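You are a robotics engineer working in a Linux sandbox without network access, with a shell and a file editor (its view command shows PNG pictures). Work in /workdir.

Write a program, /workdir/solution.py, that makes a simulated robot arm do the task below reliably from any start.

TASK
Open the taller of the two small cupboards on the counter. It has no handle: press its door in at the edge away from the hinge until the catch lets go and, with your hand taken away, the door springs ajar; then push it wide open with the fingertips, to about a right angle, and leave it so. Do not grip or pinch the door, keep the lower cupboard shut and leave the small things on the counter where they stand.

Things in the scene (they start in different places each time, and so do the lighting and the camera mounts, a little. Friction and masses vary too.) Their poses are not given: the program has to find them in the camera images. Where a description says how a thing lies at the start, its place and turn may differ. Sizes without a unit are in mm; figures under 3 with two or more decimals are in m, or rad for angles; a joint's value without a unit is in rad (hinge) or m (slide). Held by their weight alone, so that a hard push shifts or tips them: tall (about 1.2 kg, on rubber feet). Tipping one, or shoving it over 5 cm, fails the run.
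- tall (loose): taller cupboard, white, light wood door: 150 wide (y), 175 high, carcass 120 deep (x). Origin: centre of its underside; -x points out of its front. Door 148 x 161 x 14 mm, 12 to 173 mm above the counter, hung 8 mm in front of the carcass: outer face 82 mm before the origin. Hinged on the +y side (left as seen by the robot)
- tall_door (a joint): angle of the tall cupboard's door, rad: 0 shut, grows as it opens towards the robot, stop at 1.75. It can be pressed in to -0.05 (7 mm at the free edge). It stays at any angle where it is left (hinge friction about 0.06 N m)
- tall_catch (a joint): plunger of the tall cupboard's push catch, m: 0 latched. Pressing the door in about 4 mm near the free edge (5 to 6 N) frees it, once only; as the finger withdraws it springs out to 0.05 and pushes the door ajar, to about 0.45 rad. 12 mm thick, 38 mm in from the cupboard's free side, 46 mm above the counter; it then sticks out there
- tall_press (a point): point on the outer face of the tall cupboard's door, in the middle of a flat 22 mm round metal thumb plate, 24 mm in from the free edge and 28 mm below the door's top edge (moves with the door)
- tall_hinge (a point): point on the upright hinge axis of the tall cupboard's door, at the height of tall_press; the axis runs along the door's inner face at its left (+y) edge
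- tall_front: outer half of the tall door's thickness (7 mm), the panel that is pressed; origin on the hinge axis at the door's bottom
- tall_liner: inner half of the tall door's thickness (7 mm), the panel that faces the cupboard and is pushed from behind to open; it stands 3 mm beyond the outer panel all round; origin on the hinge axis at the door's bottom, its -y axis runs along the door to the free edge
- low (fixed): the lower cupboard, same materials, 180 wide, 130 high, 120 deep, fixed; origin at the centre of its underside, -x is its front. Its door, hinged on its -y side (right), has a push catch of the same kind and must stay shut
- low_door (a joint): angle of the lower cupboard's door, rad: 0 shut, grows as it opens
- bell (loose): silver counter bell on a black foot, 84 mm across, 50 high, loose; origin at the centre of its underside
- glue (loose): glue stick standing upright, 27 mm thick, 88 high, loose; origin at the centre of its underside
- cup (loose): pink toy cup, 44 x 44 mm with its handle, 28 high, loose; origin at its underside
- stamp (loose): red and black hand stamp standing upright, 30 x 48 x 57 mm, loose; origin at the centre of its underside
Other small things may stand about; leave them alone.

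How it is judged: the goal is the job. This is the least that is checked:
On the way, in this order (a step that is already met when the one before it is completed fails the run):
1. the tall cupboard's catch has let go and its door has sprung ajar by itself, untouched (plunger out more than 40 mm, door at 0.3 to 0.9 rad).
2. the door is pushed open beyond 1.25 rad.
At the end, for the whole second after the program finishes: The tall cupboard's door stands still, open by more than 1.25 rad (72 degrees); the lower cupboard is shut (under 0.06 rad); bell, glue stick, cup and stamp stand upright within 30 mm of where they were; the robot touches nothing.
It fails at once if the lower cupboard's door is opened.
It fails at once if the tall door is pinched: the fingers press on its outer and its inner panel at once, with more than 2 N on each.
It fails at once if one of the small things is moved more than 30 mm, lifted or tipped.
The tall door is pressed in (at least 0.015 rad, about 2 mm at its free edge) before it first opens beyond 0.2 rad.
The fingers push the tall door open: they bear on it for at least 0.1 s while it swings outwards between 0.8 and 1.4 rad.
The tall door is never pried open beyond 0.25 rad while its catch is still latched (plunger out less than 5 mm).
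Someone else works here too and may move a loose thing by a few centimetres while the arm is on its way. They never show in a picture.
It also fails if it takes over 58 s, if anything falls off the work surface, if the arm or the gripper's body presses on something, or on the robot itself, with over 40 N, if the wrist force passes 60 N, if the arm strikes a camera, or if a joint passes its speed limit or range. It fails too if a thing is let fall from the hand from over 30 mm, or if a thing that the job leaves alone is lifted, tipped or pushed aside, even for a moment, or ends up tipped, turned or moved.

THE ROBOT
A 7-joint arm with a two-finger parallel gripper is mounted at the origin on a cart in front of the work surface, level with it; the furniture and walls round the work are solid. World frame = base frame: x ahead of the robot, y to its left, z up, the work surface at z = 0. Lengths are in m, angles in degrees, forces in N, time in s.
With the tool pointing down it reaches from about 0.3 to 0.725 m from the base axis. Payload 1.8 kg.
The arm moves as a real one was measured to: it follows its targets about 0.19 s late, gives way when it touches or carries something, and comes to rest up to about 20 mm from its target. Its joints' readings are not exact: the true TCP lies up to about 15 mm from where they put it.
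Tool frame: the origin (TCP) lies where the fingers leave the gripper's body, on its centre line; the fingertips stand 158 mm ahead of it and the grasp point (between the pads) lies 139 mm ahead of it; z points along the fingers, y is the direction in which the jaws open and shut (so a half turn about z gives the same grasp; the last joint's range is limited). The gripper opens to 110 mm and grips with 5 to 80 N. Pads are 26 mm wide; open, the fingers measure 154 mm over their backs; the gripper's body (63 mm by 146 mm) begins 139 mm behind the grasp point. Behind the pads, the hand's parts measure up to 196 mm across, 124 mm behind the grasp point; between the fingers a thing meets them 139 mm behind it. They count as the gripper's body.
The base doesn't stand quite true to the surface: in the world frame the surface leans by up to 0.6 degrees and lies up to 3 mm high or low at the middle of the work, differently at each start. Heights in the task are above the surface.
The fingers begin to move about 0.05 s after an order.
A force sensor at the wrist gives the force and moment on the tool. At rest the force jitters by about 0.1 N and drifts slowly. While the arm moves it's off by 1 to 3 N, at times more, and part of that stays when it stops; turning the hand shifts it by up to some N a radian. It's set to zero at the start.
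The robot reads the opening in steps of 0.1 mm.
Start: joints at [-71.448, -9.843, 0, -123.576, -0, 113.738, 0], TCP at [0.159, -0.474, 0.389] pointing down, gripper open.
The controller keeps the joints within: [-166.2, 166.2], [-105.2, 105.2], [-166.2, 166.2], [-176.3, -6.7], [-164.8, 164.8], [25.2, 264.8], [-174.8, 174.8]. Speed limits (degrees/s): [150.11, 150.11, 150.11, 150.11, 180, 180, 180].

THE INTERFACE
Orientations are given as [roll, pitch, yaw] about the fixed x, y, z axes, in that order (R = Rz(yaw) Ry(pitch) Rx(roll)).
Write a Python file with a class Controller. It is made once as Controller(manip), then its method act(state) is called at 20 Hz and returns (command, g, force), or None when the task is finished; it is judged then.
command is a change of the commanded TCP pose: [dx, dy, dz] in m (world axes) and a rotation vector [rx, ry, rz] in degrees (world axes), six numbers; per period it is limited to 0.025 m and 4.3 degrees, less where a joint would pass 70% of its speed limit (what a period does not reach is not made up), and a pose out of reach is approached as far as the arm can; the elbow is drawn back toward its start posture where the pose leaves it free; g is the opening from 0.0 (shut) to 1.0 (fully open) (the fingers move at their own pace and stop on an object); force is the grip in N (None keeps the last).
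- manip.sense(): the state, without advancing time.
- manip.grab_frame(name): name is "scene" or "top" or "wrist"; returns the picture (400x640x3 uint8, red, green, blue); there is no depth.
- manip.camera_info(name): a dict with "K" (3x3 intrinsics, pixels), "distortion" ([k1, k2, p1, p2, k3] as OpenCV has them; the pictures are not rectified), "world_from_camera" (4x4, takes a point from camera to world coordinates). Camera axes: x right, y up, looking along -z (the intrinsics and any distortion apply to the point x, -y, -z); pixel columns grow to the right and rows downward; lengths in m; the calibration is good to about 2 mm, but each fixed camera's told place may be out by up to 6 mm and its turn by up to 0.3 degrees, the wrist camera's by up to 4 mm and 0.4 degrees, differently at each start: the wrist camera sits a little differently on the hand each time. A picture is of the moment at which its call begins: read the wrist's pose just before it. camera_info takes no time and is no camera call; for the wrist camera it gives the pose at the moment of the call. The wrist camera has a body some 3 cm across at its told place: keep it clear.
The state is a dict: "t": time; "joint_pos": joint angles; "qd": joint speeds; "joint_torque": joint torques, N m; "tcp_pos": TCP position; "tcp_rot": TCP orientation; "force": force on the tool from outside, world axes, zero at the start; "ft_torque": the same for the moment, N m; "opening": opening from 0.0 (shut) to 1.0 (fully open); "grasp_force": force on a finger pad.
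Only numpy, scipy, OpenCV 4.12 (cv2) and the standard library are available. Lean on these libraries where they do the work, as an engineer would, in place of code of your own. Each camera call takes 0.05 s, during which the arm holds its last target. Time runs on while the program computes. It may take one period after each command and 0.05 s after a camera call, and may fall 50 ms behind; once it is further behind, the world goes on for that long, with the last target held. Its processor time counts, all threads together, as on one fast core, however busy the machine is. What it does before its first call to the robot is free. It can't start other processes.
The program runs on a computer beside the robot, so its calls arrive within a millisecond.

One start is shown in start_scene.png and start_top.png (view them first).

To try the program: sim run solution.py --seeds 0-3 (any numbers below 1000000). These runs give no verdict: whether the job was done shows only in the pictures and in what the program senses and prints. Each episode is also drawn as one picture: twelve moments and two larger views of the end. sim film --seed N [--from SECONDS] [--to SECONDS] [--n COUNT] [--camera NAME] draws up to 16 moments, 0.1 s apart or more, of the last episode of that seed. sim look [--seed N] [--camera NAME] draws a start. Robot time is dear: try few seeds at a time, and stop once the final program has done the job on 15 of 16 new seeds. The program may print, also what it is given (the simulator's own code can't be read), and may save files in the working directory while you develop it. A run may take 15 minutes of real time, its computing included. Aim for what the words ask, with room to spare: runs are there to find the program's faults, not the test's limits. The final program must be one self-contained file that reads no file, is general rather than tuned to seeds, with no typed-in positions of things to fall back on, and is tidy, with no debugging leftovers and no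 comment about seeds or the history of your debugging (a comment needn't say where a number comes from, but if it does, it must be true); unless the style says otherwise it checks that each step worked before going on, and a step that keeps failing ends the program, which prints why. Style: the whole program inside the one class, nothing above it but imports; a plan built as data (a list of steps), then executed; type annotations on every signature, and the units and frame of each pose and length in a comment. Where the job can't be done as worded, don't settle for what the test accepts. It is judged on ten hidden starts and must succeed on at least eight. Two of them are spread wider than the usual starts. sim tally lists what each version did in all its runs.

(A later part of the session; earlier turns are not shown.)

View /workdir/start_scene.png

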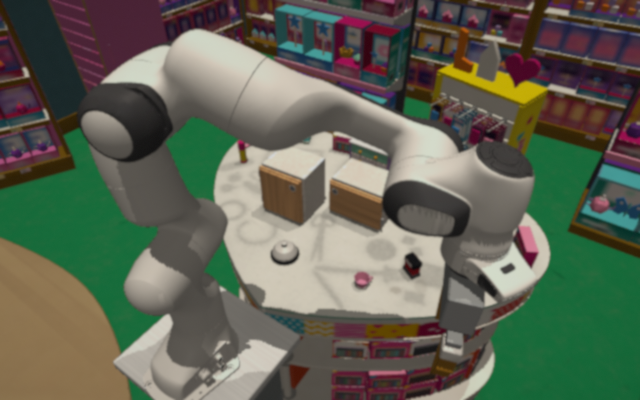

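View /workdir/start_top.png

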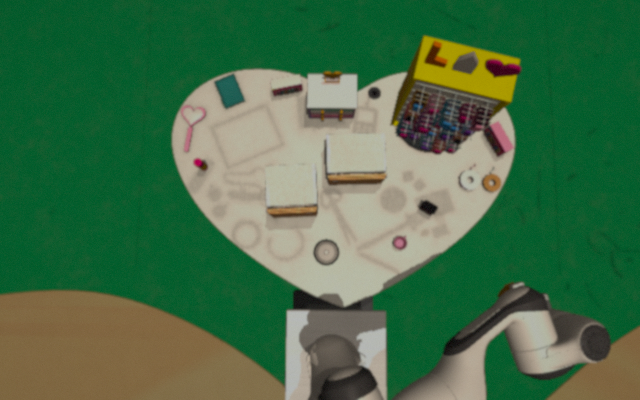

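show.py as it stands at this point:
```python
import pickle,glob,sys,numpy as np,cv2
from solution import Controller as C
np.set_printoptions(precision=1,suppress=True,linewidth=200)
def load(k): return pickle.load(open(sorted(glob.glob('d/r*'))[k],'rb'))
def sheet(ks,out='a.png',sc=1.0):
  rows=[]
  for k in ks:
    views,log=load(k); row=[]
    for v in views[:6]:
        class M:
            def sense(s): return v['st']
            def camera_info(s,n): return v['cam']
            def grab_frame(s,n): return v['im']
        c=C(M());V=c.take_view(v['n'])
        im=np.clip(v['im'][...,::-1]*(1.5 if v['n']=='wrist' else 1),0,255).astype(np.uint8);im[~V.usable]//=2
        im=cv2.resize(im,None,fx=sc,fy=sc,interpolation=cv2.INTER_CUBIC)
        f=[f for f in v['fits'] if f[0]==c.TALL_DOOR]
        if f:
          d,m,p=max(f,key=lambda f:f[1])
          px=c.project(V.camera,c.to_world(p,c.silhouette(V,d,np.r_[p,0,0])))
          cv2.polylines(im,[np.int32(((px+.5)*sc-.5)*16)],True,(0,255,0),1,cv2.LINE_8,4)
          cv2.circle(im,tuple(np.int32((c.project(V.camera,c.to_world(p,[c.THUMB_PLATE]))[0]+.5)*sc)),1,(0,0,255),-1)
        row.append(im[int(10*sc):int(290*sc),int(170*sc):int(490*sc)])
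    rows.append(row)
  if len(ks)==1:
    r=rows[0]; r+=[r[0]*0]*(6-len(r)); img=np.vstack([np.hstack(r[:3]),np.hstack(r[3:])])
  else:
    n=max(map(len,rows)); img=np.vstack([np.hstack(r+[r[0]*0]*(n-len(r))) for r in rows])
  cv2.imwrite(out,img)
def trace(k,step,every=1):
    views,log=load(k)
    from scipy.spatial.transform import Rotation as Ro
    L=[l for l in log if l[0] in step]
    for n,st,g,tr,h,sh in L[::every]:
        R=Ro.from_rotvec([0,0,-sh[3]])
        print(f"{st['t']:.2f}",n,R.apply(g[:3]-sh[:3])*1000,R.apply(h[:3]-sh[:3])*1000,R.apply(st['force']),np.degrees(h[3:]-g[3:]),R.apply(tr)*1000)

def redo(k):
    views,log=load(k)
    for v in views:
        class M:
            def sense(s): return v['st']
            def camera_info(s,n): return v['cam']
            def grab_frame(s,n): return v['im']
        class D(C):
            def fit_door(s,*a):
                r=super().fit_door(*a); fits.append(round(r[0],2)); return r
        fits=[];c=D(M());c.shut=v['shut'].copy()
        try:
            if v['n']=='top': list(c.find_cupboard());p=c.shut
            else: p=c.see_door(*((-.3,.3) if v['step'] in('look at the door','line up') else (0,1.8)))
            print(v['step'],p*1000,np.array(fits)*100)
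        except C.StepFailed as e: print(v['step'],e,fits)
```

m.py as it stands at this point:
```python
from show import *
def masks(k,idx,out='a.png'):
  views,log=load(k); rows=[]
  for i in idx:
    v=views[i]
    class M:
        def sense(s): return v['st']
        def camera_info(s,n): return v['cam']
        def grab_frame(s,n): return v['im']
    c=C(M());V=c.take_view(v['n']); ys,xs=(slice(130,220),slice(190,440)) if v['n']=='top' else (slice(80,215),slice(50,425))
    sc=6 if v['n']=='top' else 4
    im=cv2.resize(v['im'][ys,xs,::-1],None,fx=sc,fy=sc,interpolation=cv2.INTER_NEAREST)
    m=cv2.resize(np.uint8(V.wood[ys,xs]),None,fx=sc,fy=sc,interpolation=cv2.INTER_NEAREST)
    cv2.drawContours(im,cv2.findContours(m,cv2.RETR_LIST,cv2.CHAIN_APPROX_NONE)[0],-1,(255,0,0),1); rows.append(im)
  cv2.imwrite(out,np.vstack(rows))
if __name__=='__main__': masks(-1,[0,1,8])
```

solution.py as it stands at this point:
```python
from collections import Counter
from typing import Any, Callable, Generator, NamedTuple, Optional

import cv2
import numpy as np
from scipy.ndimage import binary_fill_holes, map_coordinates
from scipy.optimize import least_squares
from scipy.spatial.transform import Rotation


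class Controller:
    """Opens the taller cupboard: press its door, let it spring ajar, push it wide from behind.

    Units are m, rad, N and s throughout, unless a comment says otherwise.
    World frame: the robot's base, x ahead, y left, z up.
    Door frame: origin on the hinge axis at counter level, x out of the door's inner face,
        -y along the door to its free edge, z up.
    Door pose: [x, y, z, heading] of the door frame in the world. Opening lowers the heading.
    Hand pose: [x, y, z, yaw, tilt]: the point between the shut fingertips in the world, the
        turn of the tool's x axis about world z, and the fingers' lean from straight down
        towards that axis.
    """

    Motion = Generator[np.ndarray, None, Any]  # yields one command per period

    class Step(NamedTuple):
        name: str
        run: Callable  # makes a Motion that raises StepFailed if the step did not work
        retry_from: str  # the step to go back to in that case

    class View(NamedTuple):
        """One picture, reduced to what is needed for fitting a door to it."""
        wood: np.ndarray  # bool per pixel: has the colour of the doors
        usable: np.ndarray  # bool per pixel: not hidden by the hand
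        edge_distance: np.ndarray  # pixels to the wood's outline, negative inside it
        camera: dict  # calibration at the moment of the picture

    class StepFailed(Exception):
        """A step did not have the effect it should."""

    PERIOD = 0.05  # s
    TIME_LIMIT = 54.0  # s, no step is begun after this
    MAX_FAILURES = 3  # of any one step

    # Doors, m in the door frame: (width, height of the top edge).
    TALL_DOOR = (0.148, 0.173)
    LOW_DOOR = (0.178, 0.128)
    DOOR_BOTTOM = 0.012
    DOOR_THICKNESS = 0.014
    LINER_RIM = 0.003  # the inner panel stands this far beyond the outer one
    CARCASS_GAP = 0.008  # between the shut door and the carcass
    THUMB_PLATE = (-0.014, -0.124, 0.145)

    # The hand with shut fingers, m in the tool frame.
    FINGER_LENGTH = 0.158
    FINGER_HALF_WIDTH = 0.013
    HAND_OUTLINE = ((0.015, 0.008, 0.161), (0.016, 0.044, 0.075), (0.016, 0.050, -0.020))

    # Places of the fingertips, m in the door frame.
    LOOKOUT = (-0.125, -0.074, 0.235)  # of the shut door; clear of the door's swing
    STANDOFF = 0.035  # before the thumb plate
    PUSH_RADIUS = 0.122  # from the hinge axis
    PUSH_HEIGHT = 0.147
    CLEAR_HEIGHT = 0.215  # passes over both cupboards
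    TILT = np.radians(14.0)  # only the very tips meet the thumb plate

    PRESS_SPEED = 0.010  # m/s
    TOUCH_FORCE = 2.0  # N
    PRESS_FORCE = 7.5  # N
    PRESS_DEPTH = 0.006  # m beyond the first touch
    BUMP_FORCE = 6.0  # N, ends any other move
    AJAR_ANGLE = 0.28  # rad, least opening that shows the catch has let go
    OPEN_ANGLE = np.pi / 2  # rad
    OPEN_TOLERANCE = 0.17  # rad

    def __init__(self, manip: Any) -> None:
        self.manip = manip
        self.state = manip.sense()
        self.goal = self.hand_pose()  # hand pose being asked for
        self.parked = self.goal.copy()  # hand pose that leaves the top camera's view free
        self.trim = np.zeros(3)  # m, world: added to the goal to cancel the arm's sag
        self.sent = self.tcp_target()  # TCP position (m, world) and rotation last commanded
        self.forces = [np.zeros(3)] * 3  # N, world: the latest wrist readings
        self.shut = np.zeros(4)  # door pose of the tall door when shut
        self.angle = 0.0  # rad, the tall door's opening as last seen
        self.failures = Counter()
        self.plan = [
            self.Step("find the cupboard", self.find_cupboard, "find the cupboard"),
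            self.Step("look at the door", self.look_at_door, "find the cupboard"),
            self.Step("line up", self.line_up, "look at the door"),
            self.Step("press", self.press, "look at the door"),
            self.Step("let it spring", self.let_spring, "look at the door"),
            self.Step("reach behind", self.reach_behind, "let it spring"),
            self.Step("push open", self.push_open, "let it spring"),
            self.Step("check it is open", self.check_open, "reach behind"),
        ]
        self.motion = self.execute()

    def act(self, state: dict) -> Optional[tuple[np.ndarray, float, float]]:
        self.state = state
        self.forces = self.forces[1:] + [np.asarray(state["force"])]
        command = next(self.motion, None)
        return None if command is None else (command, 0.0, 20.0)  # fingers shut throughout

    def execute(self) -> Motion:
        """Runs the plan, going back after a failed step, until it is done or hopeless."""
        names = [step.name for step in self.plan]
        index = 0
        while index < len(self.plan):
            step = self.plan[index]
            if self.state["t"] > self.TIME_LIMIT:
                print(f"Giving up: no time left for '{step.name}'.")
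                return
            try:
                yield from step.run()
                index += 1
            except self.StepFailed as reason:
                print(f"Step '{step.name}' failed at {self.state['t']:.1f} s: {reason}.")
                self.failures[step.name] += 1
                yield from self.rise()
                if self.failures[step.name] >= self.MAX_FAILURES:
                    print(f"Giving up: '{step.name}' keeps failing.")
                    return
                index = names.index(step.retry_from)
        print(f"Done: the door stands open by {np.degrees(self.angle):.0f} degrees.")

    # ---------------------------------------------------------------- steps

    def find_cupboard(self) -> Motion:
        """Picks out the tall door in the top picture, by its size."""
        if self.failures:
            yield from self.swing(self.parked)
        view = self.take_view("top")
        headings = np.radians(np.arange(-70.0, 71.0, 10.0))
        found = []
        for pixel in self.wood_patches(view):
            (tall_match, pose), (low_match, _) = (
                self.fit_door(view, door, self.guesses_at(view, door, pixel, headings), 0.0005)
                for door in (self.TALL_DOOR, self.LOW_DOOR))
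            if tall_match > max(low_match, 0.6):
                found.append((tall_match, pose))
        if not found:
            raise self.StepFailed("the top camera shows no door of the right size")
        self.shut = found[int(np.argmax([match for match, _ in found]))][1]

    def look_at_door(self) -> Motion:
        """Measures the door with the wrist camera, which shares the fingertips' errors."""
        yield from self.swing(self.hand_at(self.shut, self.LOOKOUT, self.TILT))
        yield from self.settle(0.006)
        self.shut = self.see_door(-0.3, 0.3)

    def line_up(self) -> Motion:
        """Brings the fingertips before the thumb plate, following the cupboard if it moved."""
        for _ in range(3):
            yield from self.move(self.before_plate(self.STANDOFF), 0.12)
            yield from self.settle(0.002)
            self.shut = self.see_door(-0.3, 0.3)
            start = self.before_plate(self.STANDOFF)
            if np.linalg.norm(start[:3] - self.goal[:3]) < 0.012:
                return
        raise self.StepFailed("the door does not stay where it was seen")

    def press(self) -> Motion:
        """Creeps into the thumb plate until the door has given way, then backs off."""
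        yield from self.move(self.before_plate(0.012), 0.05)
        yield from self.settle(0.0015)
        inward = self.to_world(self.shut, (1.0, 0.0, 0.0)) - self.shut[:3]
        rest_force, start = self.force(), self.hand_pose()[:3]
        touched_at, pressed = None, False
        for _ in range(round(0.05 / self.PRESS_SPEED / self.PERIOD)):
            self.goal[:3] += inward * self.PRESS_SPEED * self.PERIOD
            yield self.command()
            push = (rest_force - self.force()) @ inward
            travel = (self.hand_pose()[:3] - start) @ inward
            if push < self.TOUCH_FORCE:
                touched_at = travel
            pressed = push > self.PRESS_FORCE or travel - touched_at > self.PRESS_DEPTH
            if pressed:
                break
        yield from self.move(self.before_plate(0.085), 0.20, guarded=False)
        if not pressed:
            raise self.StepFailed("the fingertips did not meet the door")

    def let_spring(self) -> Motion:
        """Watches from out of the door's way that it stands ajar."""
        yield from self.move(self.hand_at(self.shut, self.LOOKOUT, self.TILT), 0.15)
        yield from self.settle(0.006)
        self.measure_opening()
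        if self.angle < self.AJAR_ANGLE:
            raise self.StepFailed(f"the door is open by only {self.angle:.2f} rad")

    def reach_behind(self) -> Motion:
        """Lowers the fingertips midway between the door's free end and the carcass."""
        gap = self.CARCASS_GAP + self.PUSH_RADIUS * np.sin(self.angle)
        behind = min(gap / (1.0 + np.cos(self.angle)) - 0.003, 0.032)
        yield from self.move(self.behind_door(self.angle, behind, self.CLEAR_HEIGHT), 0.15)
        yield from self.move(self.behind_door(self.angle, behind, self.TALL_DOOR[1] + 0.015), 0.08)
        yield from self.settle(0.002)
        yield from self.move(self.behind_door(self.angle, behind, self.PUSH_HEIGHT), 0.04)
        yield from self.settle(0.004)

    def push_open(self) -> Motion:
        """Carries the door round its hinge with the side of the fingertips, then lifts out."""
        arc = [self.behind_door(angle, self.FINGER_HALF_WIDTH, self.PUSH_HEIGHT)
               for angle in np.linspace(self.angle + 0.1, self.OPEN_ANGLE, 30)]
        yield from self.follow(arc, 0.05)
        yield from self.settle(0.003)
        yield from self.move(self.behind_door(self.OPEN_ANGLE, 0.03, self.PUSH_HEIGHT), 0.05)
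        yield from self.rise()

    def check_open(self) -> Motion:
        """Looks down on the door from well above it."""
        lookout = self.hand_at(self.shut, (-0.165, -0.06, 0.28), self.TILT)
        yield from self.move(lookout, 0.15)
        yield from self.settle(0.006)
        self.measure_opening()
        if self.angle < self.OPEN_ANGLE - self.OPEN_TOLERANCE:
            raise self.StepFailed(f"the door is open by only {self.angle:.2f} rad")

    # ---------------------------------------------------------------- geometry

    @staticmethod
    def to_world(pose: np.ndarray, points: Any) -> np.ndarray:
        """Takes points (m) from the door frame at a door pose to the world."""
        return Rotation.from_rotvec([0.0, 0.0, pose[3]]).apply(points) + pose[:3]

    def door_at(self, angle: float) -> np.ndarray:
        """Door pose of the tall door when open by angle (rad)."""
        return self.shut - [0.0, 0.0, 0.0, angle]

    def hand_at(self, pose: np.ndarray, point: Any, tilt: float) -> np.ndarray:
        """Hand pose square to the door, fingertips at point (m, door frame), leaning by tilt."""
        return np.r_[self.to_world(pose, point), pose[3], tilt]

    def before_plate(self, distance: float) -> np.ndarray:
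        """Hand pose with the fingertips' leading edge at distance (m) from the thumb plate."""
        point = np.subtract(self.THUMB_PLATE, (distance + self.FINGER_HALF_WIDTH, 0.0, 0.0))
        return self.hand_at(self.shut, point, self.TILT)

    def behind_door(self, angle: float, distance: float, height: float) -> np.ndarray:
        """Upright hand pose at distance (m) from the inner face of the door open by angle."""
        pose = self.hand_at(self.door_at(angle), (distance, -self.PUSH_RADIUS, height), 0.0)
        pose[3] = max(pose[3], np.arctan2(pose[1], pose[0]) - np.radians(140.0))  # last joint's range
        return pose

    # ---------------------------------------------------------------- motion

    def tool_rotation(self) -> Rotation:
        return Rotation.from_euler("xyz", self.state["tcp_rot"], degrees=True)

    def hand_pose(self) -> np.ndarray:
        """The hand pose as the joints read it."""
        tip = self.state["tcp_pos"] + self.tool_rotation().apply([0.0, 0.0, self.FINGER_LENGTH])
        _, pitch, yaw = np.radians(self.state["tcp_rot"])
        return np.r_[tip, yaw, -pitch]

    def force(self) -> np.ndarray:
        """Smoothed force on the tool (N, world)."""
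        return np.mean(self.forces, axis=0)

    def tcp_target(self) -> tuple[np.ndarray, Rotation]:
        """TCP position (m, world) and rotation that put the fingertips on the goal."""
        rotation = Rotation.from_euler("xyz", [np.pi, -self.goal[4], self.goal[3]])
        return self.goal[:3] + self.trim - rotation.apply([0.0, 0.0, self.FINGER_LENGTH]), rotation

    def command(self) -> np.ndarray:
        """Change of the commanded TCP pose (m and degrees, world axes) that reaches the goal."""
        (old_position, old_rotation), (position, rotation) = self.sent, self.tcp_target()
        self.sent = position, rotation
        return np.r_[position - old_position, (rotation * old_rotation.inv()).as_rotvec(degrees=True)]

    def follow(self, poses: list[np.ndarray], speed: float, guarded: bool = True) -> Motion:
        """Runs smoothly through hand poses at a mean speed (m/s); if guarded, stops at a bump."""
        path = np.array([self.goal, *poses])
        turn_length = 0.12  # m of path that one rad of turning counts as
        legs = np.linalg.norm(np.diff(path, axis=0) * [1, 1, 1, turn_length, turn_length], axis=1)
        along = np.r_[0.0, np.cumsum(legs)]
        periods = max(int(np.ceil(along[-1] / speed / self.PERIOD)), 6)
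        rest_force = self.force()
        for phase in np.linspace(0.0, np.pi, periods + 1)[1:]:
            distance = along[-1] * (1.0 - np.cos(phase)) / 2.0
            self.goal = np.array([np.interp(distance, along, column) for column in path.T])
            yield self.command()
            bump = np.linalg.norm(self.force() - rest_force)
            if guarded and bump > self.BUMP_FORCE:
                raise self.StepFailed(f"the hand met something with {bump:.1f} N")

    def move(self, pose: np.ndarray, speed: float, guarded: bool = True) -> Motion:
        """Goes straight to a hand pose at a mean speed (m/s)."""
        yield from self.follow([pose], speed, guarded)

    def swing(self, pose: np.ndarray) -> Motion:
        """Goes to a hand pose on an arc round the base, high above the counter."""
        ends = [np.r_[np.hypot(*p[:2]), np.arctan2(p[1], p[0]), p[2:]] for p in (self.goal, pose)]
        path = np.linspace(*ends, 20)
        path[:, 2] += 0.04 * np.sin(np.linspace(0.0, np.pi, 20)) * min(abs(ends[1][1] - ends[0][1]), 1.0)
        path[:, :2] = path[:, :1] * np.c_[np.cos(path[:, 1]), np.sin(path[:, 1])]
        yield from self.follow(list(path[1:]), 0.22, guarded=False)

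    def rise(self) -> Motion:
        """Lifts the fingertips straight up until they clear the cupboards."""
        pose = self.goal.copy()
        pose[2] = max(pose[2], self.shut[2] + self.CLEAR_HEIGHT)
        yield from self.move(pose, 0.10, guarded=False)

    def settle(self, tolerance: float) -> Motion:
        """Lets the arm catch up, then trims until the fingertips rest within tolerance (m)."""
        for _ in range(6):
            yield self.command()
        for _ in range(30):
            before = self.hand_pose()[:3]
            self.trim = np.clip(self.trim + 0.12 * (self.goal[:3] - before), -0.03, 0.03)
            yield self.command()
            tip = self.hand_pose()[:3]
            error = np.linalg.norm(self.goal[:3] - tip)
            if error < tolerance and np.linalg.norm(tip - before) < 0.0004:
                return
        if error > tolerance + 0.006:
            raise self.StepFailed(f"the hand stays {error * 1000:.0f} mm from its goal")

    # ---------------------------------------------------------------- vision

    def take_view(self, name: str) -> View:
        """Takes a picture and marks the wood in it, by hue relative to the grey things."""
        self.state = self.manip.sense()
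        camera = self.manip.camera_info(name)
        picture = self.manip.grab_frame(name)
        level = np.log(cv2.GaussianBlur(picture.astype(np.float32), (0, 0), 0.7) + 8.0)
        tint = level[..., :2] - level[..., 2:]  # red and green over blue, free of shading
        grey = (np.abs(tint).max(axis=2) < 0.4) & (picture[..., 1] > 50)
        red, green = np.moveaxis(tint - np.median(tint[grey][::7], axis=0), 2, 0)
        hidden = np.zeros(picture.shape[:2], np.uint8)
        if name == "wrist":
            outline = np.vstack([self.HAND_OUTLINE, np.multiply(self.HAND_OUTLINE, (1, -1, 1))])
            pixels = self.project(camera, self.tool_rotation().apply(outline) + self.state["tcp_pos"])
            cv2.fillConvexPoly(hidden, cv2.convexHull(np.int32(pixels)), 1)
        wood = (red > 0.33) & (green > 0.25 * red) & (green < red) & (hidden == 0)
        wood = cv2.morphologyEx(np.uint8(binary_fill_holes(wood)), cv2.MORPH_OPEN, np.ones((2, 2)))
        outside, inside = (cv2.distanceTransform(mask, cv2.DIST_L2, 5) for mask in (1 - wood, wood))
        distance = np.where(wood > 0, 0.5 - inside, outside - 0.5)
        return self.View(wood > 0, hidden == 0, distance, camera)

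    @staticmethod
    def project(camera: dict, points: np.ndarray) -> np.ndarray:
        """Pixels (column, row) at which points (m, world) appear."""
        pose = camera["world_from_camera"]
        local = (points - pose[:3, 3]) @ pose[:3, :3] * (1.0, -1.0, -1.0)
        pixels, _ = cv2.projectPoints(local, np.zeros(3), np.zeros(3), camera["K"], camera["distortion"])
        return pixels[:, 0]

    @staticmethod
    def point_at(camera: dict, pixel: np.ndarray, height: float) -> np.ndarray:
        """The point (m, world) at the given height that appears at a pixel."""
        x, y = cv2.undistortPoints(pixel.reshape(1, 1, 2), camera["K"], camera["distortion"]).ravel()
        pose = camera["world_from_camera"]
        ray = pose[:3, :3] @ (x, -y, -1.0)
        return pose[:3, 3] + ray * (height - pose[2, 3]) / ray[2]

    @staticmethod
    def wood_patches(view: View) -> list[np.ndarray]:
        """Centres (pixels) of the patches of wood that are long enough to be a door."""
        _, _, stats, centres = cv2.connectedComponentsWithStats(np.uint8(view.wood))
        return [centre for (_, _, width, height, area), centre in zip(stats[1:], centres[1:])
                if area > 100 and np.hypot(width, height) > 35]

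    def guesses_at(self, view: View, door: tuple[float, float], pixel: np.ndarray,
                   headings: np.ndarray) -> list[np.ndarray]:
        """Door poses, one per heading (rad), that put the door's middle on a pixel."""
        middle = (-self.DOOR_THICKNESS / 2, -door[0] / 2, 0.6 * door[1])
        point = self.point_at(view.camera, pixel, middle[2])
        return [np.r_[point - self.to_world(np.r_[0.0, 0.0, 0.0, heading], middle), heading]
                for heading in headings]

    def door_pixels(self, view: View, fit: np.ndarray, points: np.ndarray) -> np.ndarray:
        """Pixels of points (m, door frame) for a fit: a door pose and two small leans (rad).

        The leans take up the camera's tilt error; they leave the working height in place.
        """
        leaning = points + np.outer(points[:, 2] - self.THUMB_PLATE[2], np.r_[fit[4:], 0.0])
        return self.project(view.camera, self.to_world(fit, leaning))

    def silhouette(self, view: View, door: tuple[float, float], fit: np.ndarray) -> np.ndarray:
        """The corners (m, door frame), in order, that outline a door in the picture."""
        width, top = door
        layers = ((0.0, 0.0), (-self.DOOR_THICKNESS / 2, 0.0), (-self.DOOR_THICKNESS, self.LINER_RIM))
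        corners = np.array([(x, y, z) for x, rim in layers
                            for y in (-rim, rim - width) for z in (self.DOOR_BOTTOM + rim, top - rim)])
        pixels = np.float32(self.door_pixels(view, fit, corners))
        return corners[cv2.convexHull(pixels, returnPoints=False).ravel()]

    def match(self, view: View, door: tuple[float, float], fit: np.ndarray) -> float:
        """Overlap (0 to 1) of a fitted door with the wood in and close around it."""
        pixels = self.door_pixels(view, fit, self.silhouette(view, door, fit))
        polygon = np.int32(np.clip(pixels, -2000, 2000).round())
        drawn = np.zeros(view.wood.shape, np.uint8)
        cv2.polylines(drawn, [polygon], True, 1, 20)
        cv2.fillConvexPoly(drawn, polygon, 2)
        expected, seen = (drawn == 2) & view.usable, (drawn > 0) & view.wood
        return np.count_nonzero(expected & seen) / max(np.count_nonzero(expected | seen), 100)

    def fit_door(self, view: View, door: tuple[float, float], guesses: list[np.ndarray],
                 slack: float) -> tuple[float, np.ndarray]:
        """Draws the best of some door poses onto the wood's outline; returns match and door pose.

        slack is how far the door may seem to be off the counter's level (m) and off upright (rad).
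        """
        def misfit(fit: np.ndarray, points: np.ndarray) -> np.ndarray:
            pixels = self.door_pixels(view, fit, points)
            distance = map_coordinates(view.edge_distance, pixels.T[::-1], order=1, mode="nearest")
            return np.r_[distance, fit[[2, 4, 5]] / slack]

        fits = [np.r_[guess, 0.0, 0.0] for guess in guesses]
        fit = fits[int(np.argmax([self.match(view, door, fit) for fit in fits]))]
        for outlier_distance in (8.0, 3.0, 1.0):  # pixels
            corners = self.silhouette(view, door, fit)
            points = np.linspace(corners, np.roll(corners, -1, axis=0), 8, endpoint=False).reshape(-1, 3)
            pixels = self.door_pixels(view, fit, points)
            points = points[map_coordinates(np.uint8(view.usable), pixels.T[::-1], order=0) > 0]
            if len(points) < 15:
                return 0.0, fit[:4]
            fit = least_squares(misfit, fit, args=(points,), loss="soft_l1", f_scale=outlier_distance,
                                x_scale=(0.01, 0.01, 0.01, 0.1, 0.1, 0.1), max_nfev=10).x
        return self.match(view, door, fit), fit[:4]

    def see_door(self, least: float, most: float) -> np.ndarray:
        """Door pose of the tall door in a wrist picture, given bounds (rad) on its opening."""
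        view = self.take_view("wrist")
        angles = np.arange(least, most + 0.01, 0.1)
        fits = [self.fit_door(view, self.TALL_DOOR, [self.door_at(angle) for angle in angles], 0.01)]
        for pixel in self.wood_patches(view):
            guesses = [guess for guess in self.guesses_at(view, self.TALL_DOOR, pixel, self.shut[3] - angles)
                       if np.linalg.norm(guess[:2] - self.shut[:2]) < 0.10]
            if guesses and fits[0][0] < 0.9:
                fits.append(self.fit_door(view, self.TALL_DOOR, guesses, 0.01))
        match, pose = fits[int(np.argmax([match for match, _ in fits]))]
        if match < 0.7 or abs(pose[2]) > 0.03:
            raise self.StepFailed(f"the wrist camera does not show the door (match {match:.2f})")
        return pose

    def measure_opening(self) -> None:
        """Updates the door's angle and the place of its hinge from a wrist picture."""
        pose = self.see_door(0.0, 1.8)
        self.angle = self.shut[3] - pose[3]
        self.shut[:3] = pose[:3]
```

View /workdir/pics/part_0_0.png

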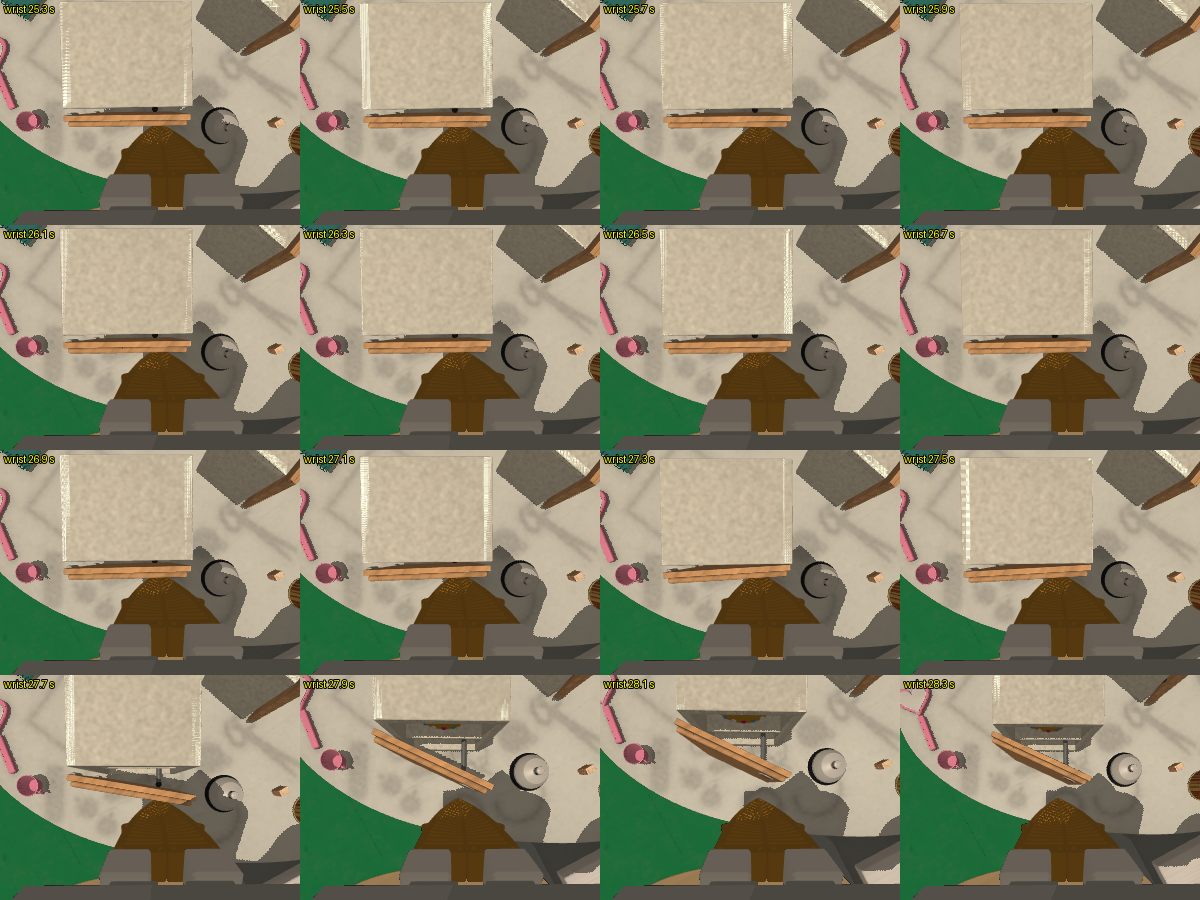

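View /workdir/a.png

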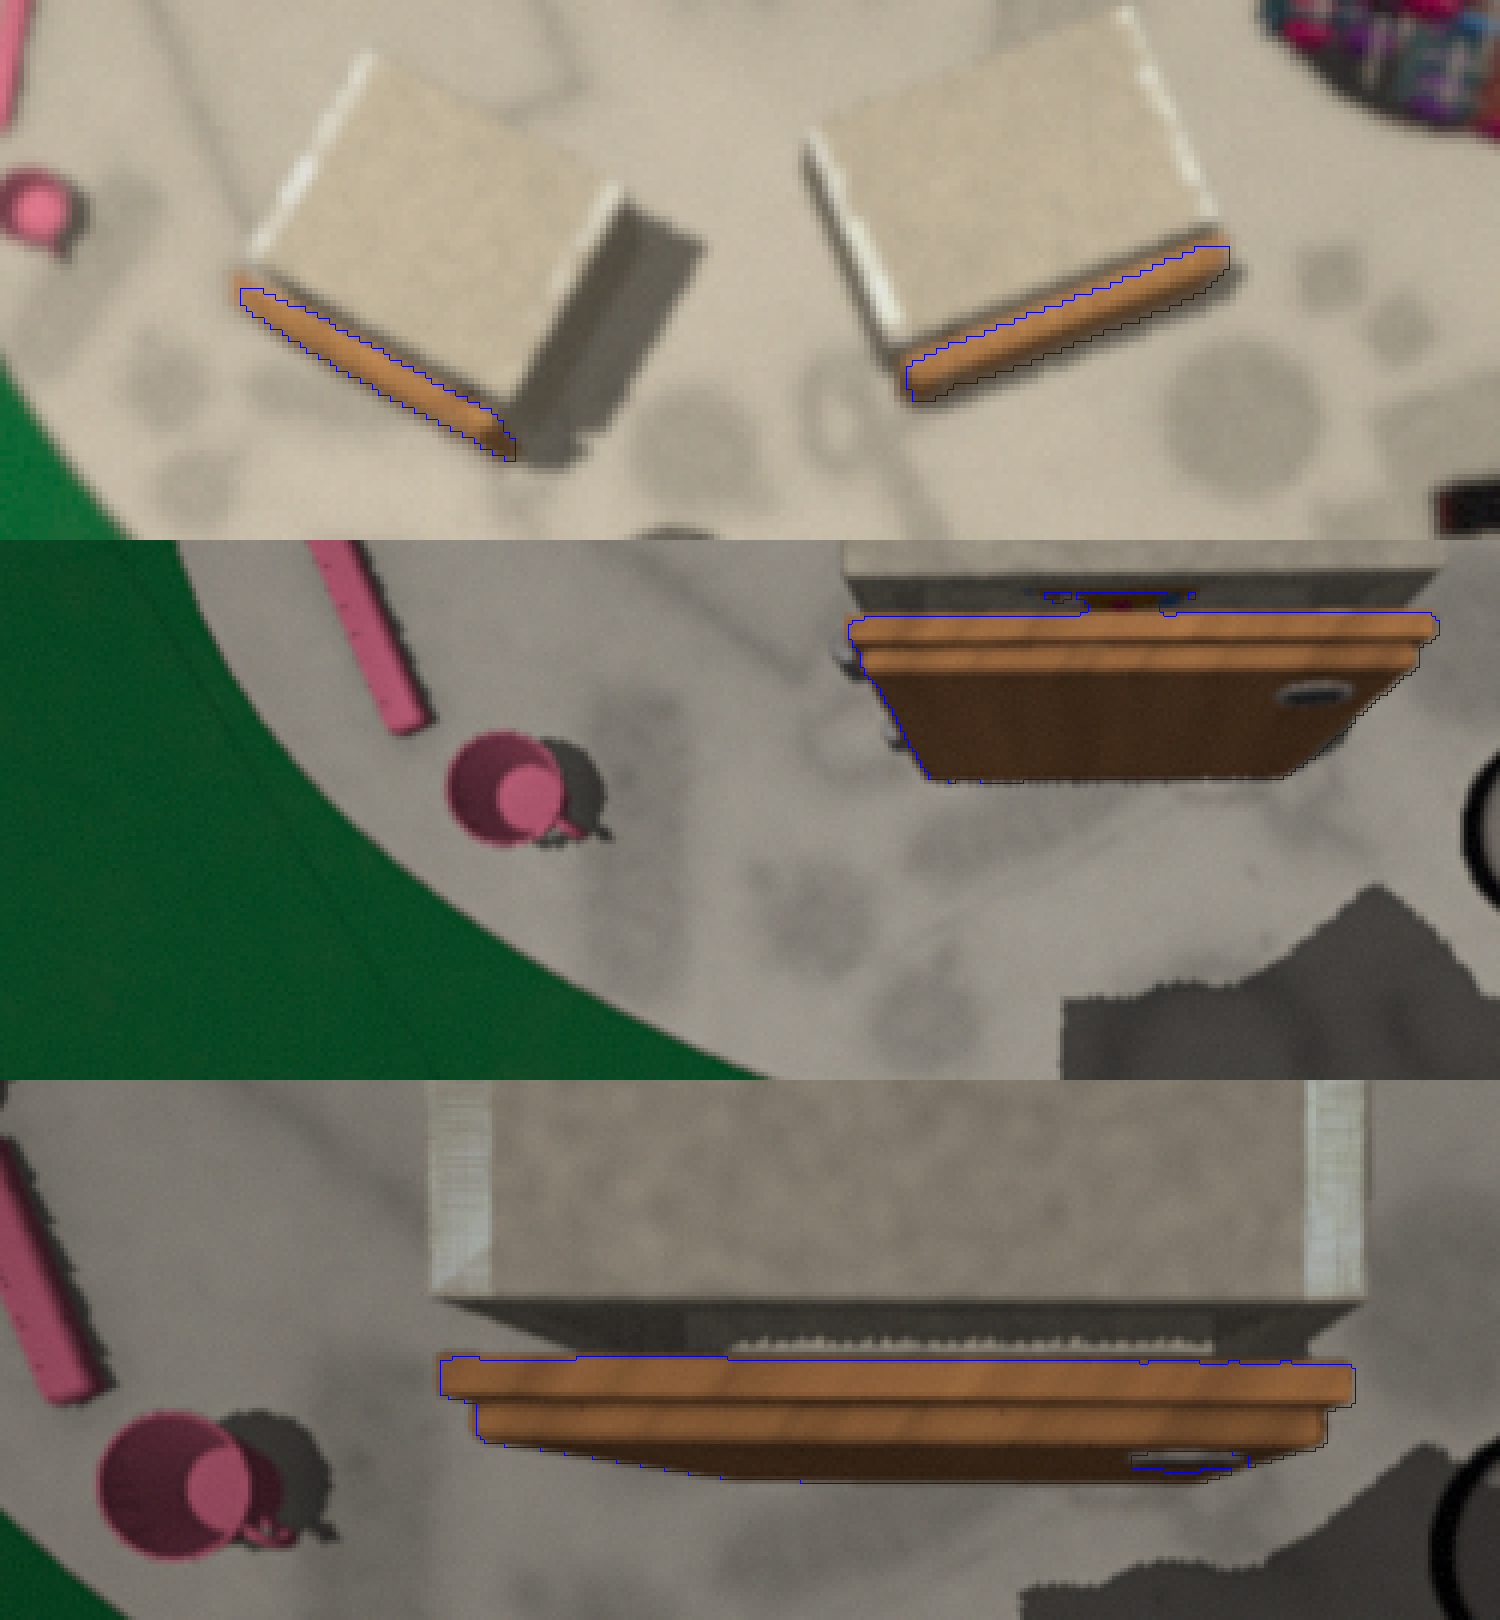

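```bash
cd /workdir; python3 - <<'E'
s=open('solution.py').read()
a=s.index("    def silhouette("); b=s.index("    def measure_opening(")
s=s[:a]+'''    def find_edges(self, view: View, door: tuple[float, float], fit: np.ndarray,
                   reach: float) -> tuple[np.ndarray, np.ndarray, np.ndarray]:
        """Looks across a fitted door's outline, up to reach (pixels), for the end of the wood.

        Returns visible points of the outline (m, door frame), their outward normals in the
        picture, and how far out the edge lies (pixels; infinite where there is none).
        """
        width, top = door
        layers = ((0.0, 0.0), (-self.DOOR_THICKNESS / 2, 0.0), (-self.DOOR_THICKNESS, self.LINER_RIM))
        corners = np.array([(x, y, z) for x, rim in layers
                            for y in (-rim, rim - width) for z in (self.DOOR_BOTTOM + rim, top - rim)])
        pixels = self.door_pixels(view, fit, corners)
        hull = cv2.convexHull(np.float32(pixels), returnPoints=False).ravel()
        points, normals = [], []
        for a, b in zip(hull, np.roll(hull, -1)):
            side = pixels[b] - pixels[a]
            count = 1 + int(np.sqrt(np.linalg.norm(side)))  # favours the short ends
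            points += list(np.linspace(corners[a], corners[b], count + 2)[1:-1])
            normals += [np.array([side[1], -side[0]]) / np.linalg.norm(side)] * count
        points, normals = np.array(points), np.array(normals)
        steps = np.arange(-reach, reach + 0.1, 0.5)
        lines = self.door_pixels(view, fit, points)[:, None] + steps[:, None] * normals[:, None]
        wood = map_coordinates(view.wood, (lines[..., 1], lines[..., 0]), order=1, cval=np.nan)
        offsets = np.where((wood[:, :-1] >= 0.5) & (wood[:, 1:] < 0.5), steps[:-1] + 0.25, np.inf)
        nearest = offsets[np.arange(len(points)), np.abs(offsets).argmin(axis=1)]
        visible = np.isfinite(wood[:, len(steps) // 2])
        return points[visible], normals[visible], nearest[visible]

    def match(self, view: View, door: tuple[float, float], fit: np.ndarray, spread: float) -> float:
        """Share (0 to 1) of a fitted door's outline within about spread (pixels) of an edge."""
        _, _, offsets = self.find_edges(view, door, fit, 3.0 * spread)
        return float(np.exp(-0.5 * (offsets / spread) ** 2).sum() / max(len(offsets), 15))

    def fit_door(self, view: View, door: tuple[float, float], guesses: list[np.ndarray],
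                 slack: float) -> tuple[float, np.ndarray]:
        """Draws the best of some door poses onto the wood's edges; returns match and door pose.

        slack is how far the door may seem to be off the counter's level (m) and off upright (rad).
        """
        def misfit(fit: np.ndarray, points: np.ndarray, normals: np.ndarray, edges: np.ndarray) -> np.ndarray:
            across = np.sum((self.door_pixels(view, fit, points) - edges) * normals, axis=1)
            return np.r_[across, fit[[2, 4, 5]] / slack]

        fits = [np.r_[guess, 0.0, 0.0] for guess in guesses]
        fit = fits[int(np.argmax([self.match(view, door, fit, 6.0) for fit in fits]))]
        for reach in (30.0, 16.0, 8.0, 4.0):
            points, normals, offsets = self.find_edges(view, door, fit, reach)
            found = np.isfinite(offsets)
            if found.sum() < 10:
                return 0.0, fit[:4]
            points, normals = points[found], normals[found]
            edges = self.door_pixels(view, fit, points) + offsets[found, None] * normals
            fit = least_squares(misfit, fit, args=(points, normals, edges), loss="soft_l1",
                                f_scale=reach / 6.0, x_scale="jac", max_nfev=8).x
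        return self.match(view, door, fit, 1.5), fit[:4]

    def see_door(self, least: float, most: float) -> np.ndarray:
        """Door pose of the tall door in a wrist picture, given bounds (rad) on its opening."""
        view = self.take_view("wrist")
        angles = np.arange(least, most + 0.01, 0.1)
        starts = [[self.door_at(angle) for angle in angles]]
        for pixel in self.wood_patches(view):
            guesses = self.guesses_at(view, self.TALL_DOOR, pixel, self.shut[3] - angles)
            starts.append([guess for guess in guesses if np.linalg.norm(guess[:2] - self.shut[:2]) < 0.10])
        fits = [self.fit_door(view, self.TALL_DOOR, guesses, 0.01) for guesses in starts if guesses]
        match, pose = max(fits, key=itemgetter(0))
        if match < self.LEAST_MATCH or abs(pose[2]) > 0.03:
            raise self.StepFailed(f"the wrist camera does not show the door (match {match:.2f})")
        return pose

'''+s[b:]
a=s.index("        wood = (red > 0.33)"); b=s.index("    @staticmethod\n    def project")
s=s[:a]+'''        wood = np.float32((red > 0.33) & (green > 0.25 * red) & (green < red))
        return self.View(np.where(hidden, np.nan, cv2.GaussianBlur(wood, (3, 3), 0)), camera)

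'''+s[b:]
a=s.index("        wood: np.ndarray"); b=s.index("        camera: dict  #")
s=s[:a]+"        wood: np.ndarray  # per pixel: 1 for the doors' colour, 0 for others, NaN behind the hand\n"+s[b:]
s=s.replace("np.uint8(view.wood))","np.uint8(view.wood > 0.5))")
s=s.replace("from scipy.ndimage import binary_fill_holes, map_coordinates","from scipy.ndimage import map_coordinates")
s=s.replace("from typing","from operator import itemgetter\nfrom typing")
s=s.replace("max(low_match, 0.6)","max(low_match, self.LEAST_MATCH)")
s=s.replace("found[int(np.argmax([match for match, _ in found]))][1]","max(found, key=itemgetter(0))[1]")
s=s.replace("    PRESS_SPEED =","    LEAST_MATCH = 0.55  # share of a fitted door's outline that must lie on edges of wood\n    PRESS_SPEED =")
s=s.replace("PRESS_FORCE = 7.5","PRESS_FORCE = 9.5")
open('solution.py','w').write(s)
s=open('show.py').read()
s=s.replace("im[~V.usable]//=2","im[np.isnan(V.wood)]//=2")
s=s.replace("px=c.project(V.camera,c.to_world(p,c.silhouette(V,d,np.r_[p,0,0])))","px=c.project(V.camera,c.to_world(p,[(0,0,.173),(0,-.148,.173),(-.014,-.148,.173),(-.014,-.148,.012),(-.014,0,.012),(-.014,0,.173)]))")
open('show.py','w').write(s)
E
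sed -i 's/np.uint8(V.wood\[ys,xs\])/np.uint8(V.wood[ys,xs]>.5)/' m.py
time python3 -c "
from show import *
redo(-1)"
```

```text
find the cupboard [ 572.1  339.7   -0.  -523. ] [38. 42. 71. 84. 82. 70.  0.  0.  0.  0.]
look at the door [ 568.6  328.5    7.8 -501.8] [90. 90.]
line up [ 564.8  331.9    8.4 -496.1] [80. 80.]
look at the door [ 569.   328.9    6.5 -504.4] [93. 93.]
line up [ 564.8  332.1    8.7 -495.4] [77. 76.]
look at the door [ 568.6  329.1    8.  -501.1] [92. 92.]
line up [ 564.5  332.     8.4 -494.8] [80. 80.]
line up [ 564.3  331.9    9.6 -496.6] [76. 77.]
line up [ 564.8  332.4    8.4 -496.4] [81. 80.]
let it spring [ 568.5  329.     5.8 -930.5] [93.  0. 93.]
check it is open [  569.6   330.5     6.6 -2088.7] [91.  0. 91.]

real	0m3.552s
user	0m3.941s
sys	0m0.214s
```

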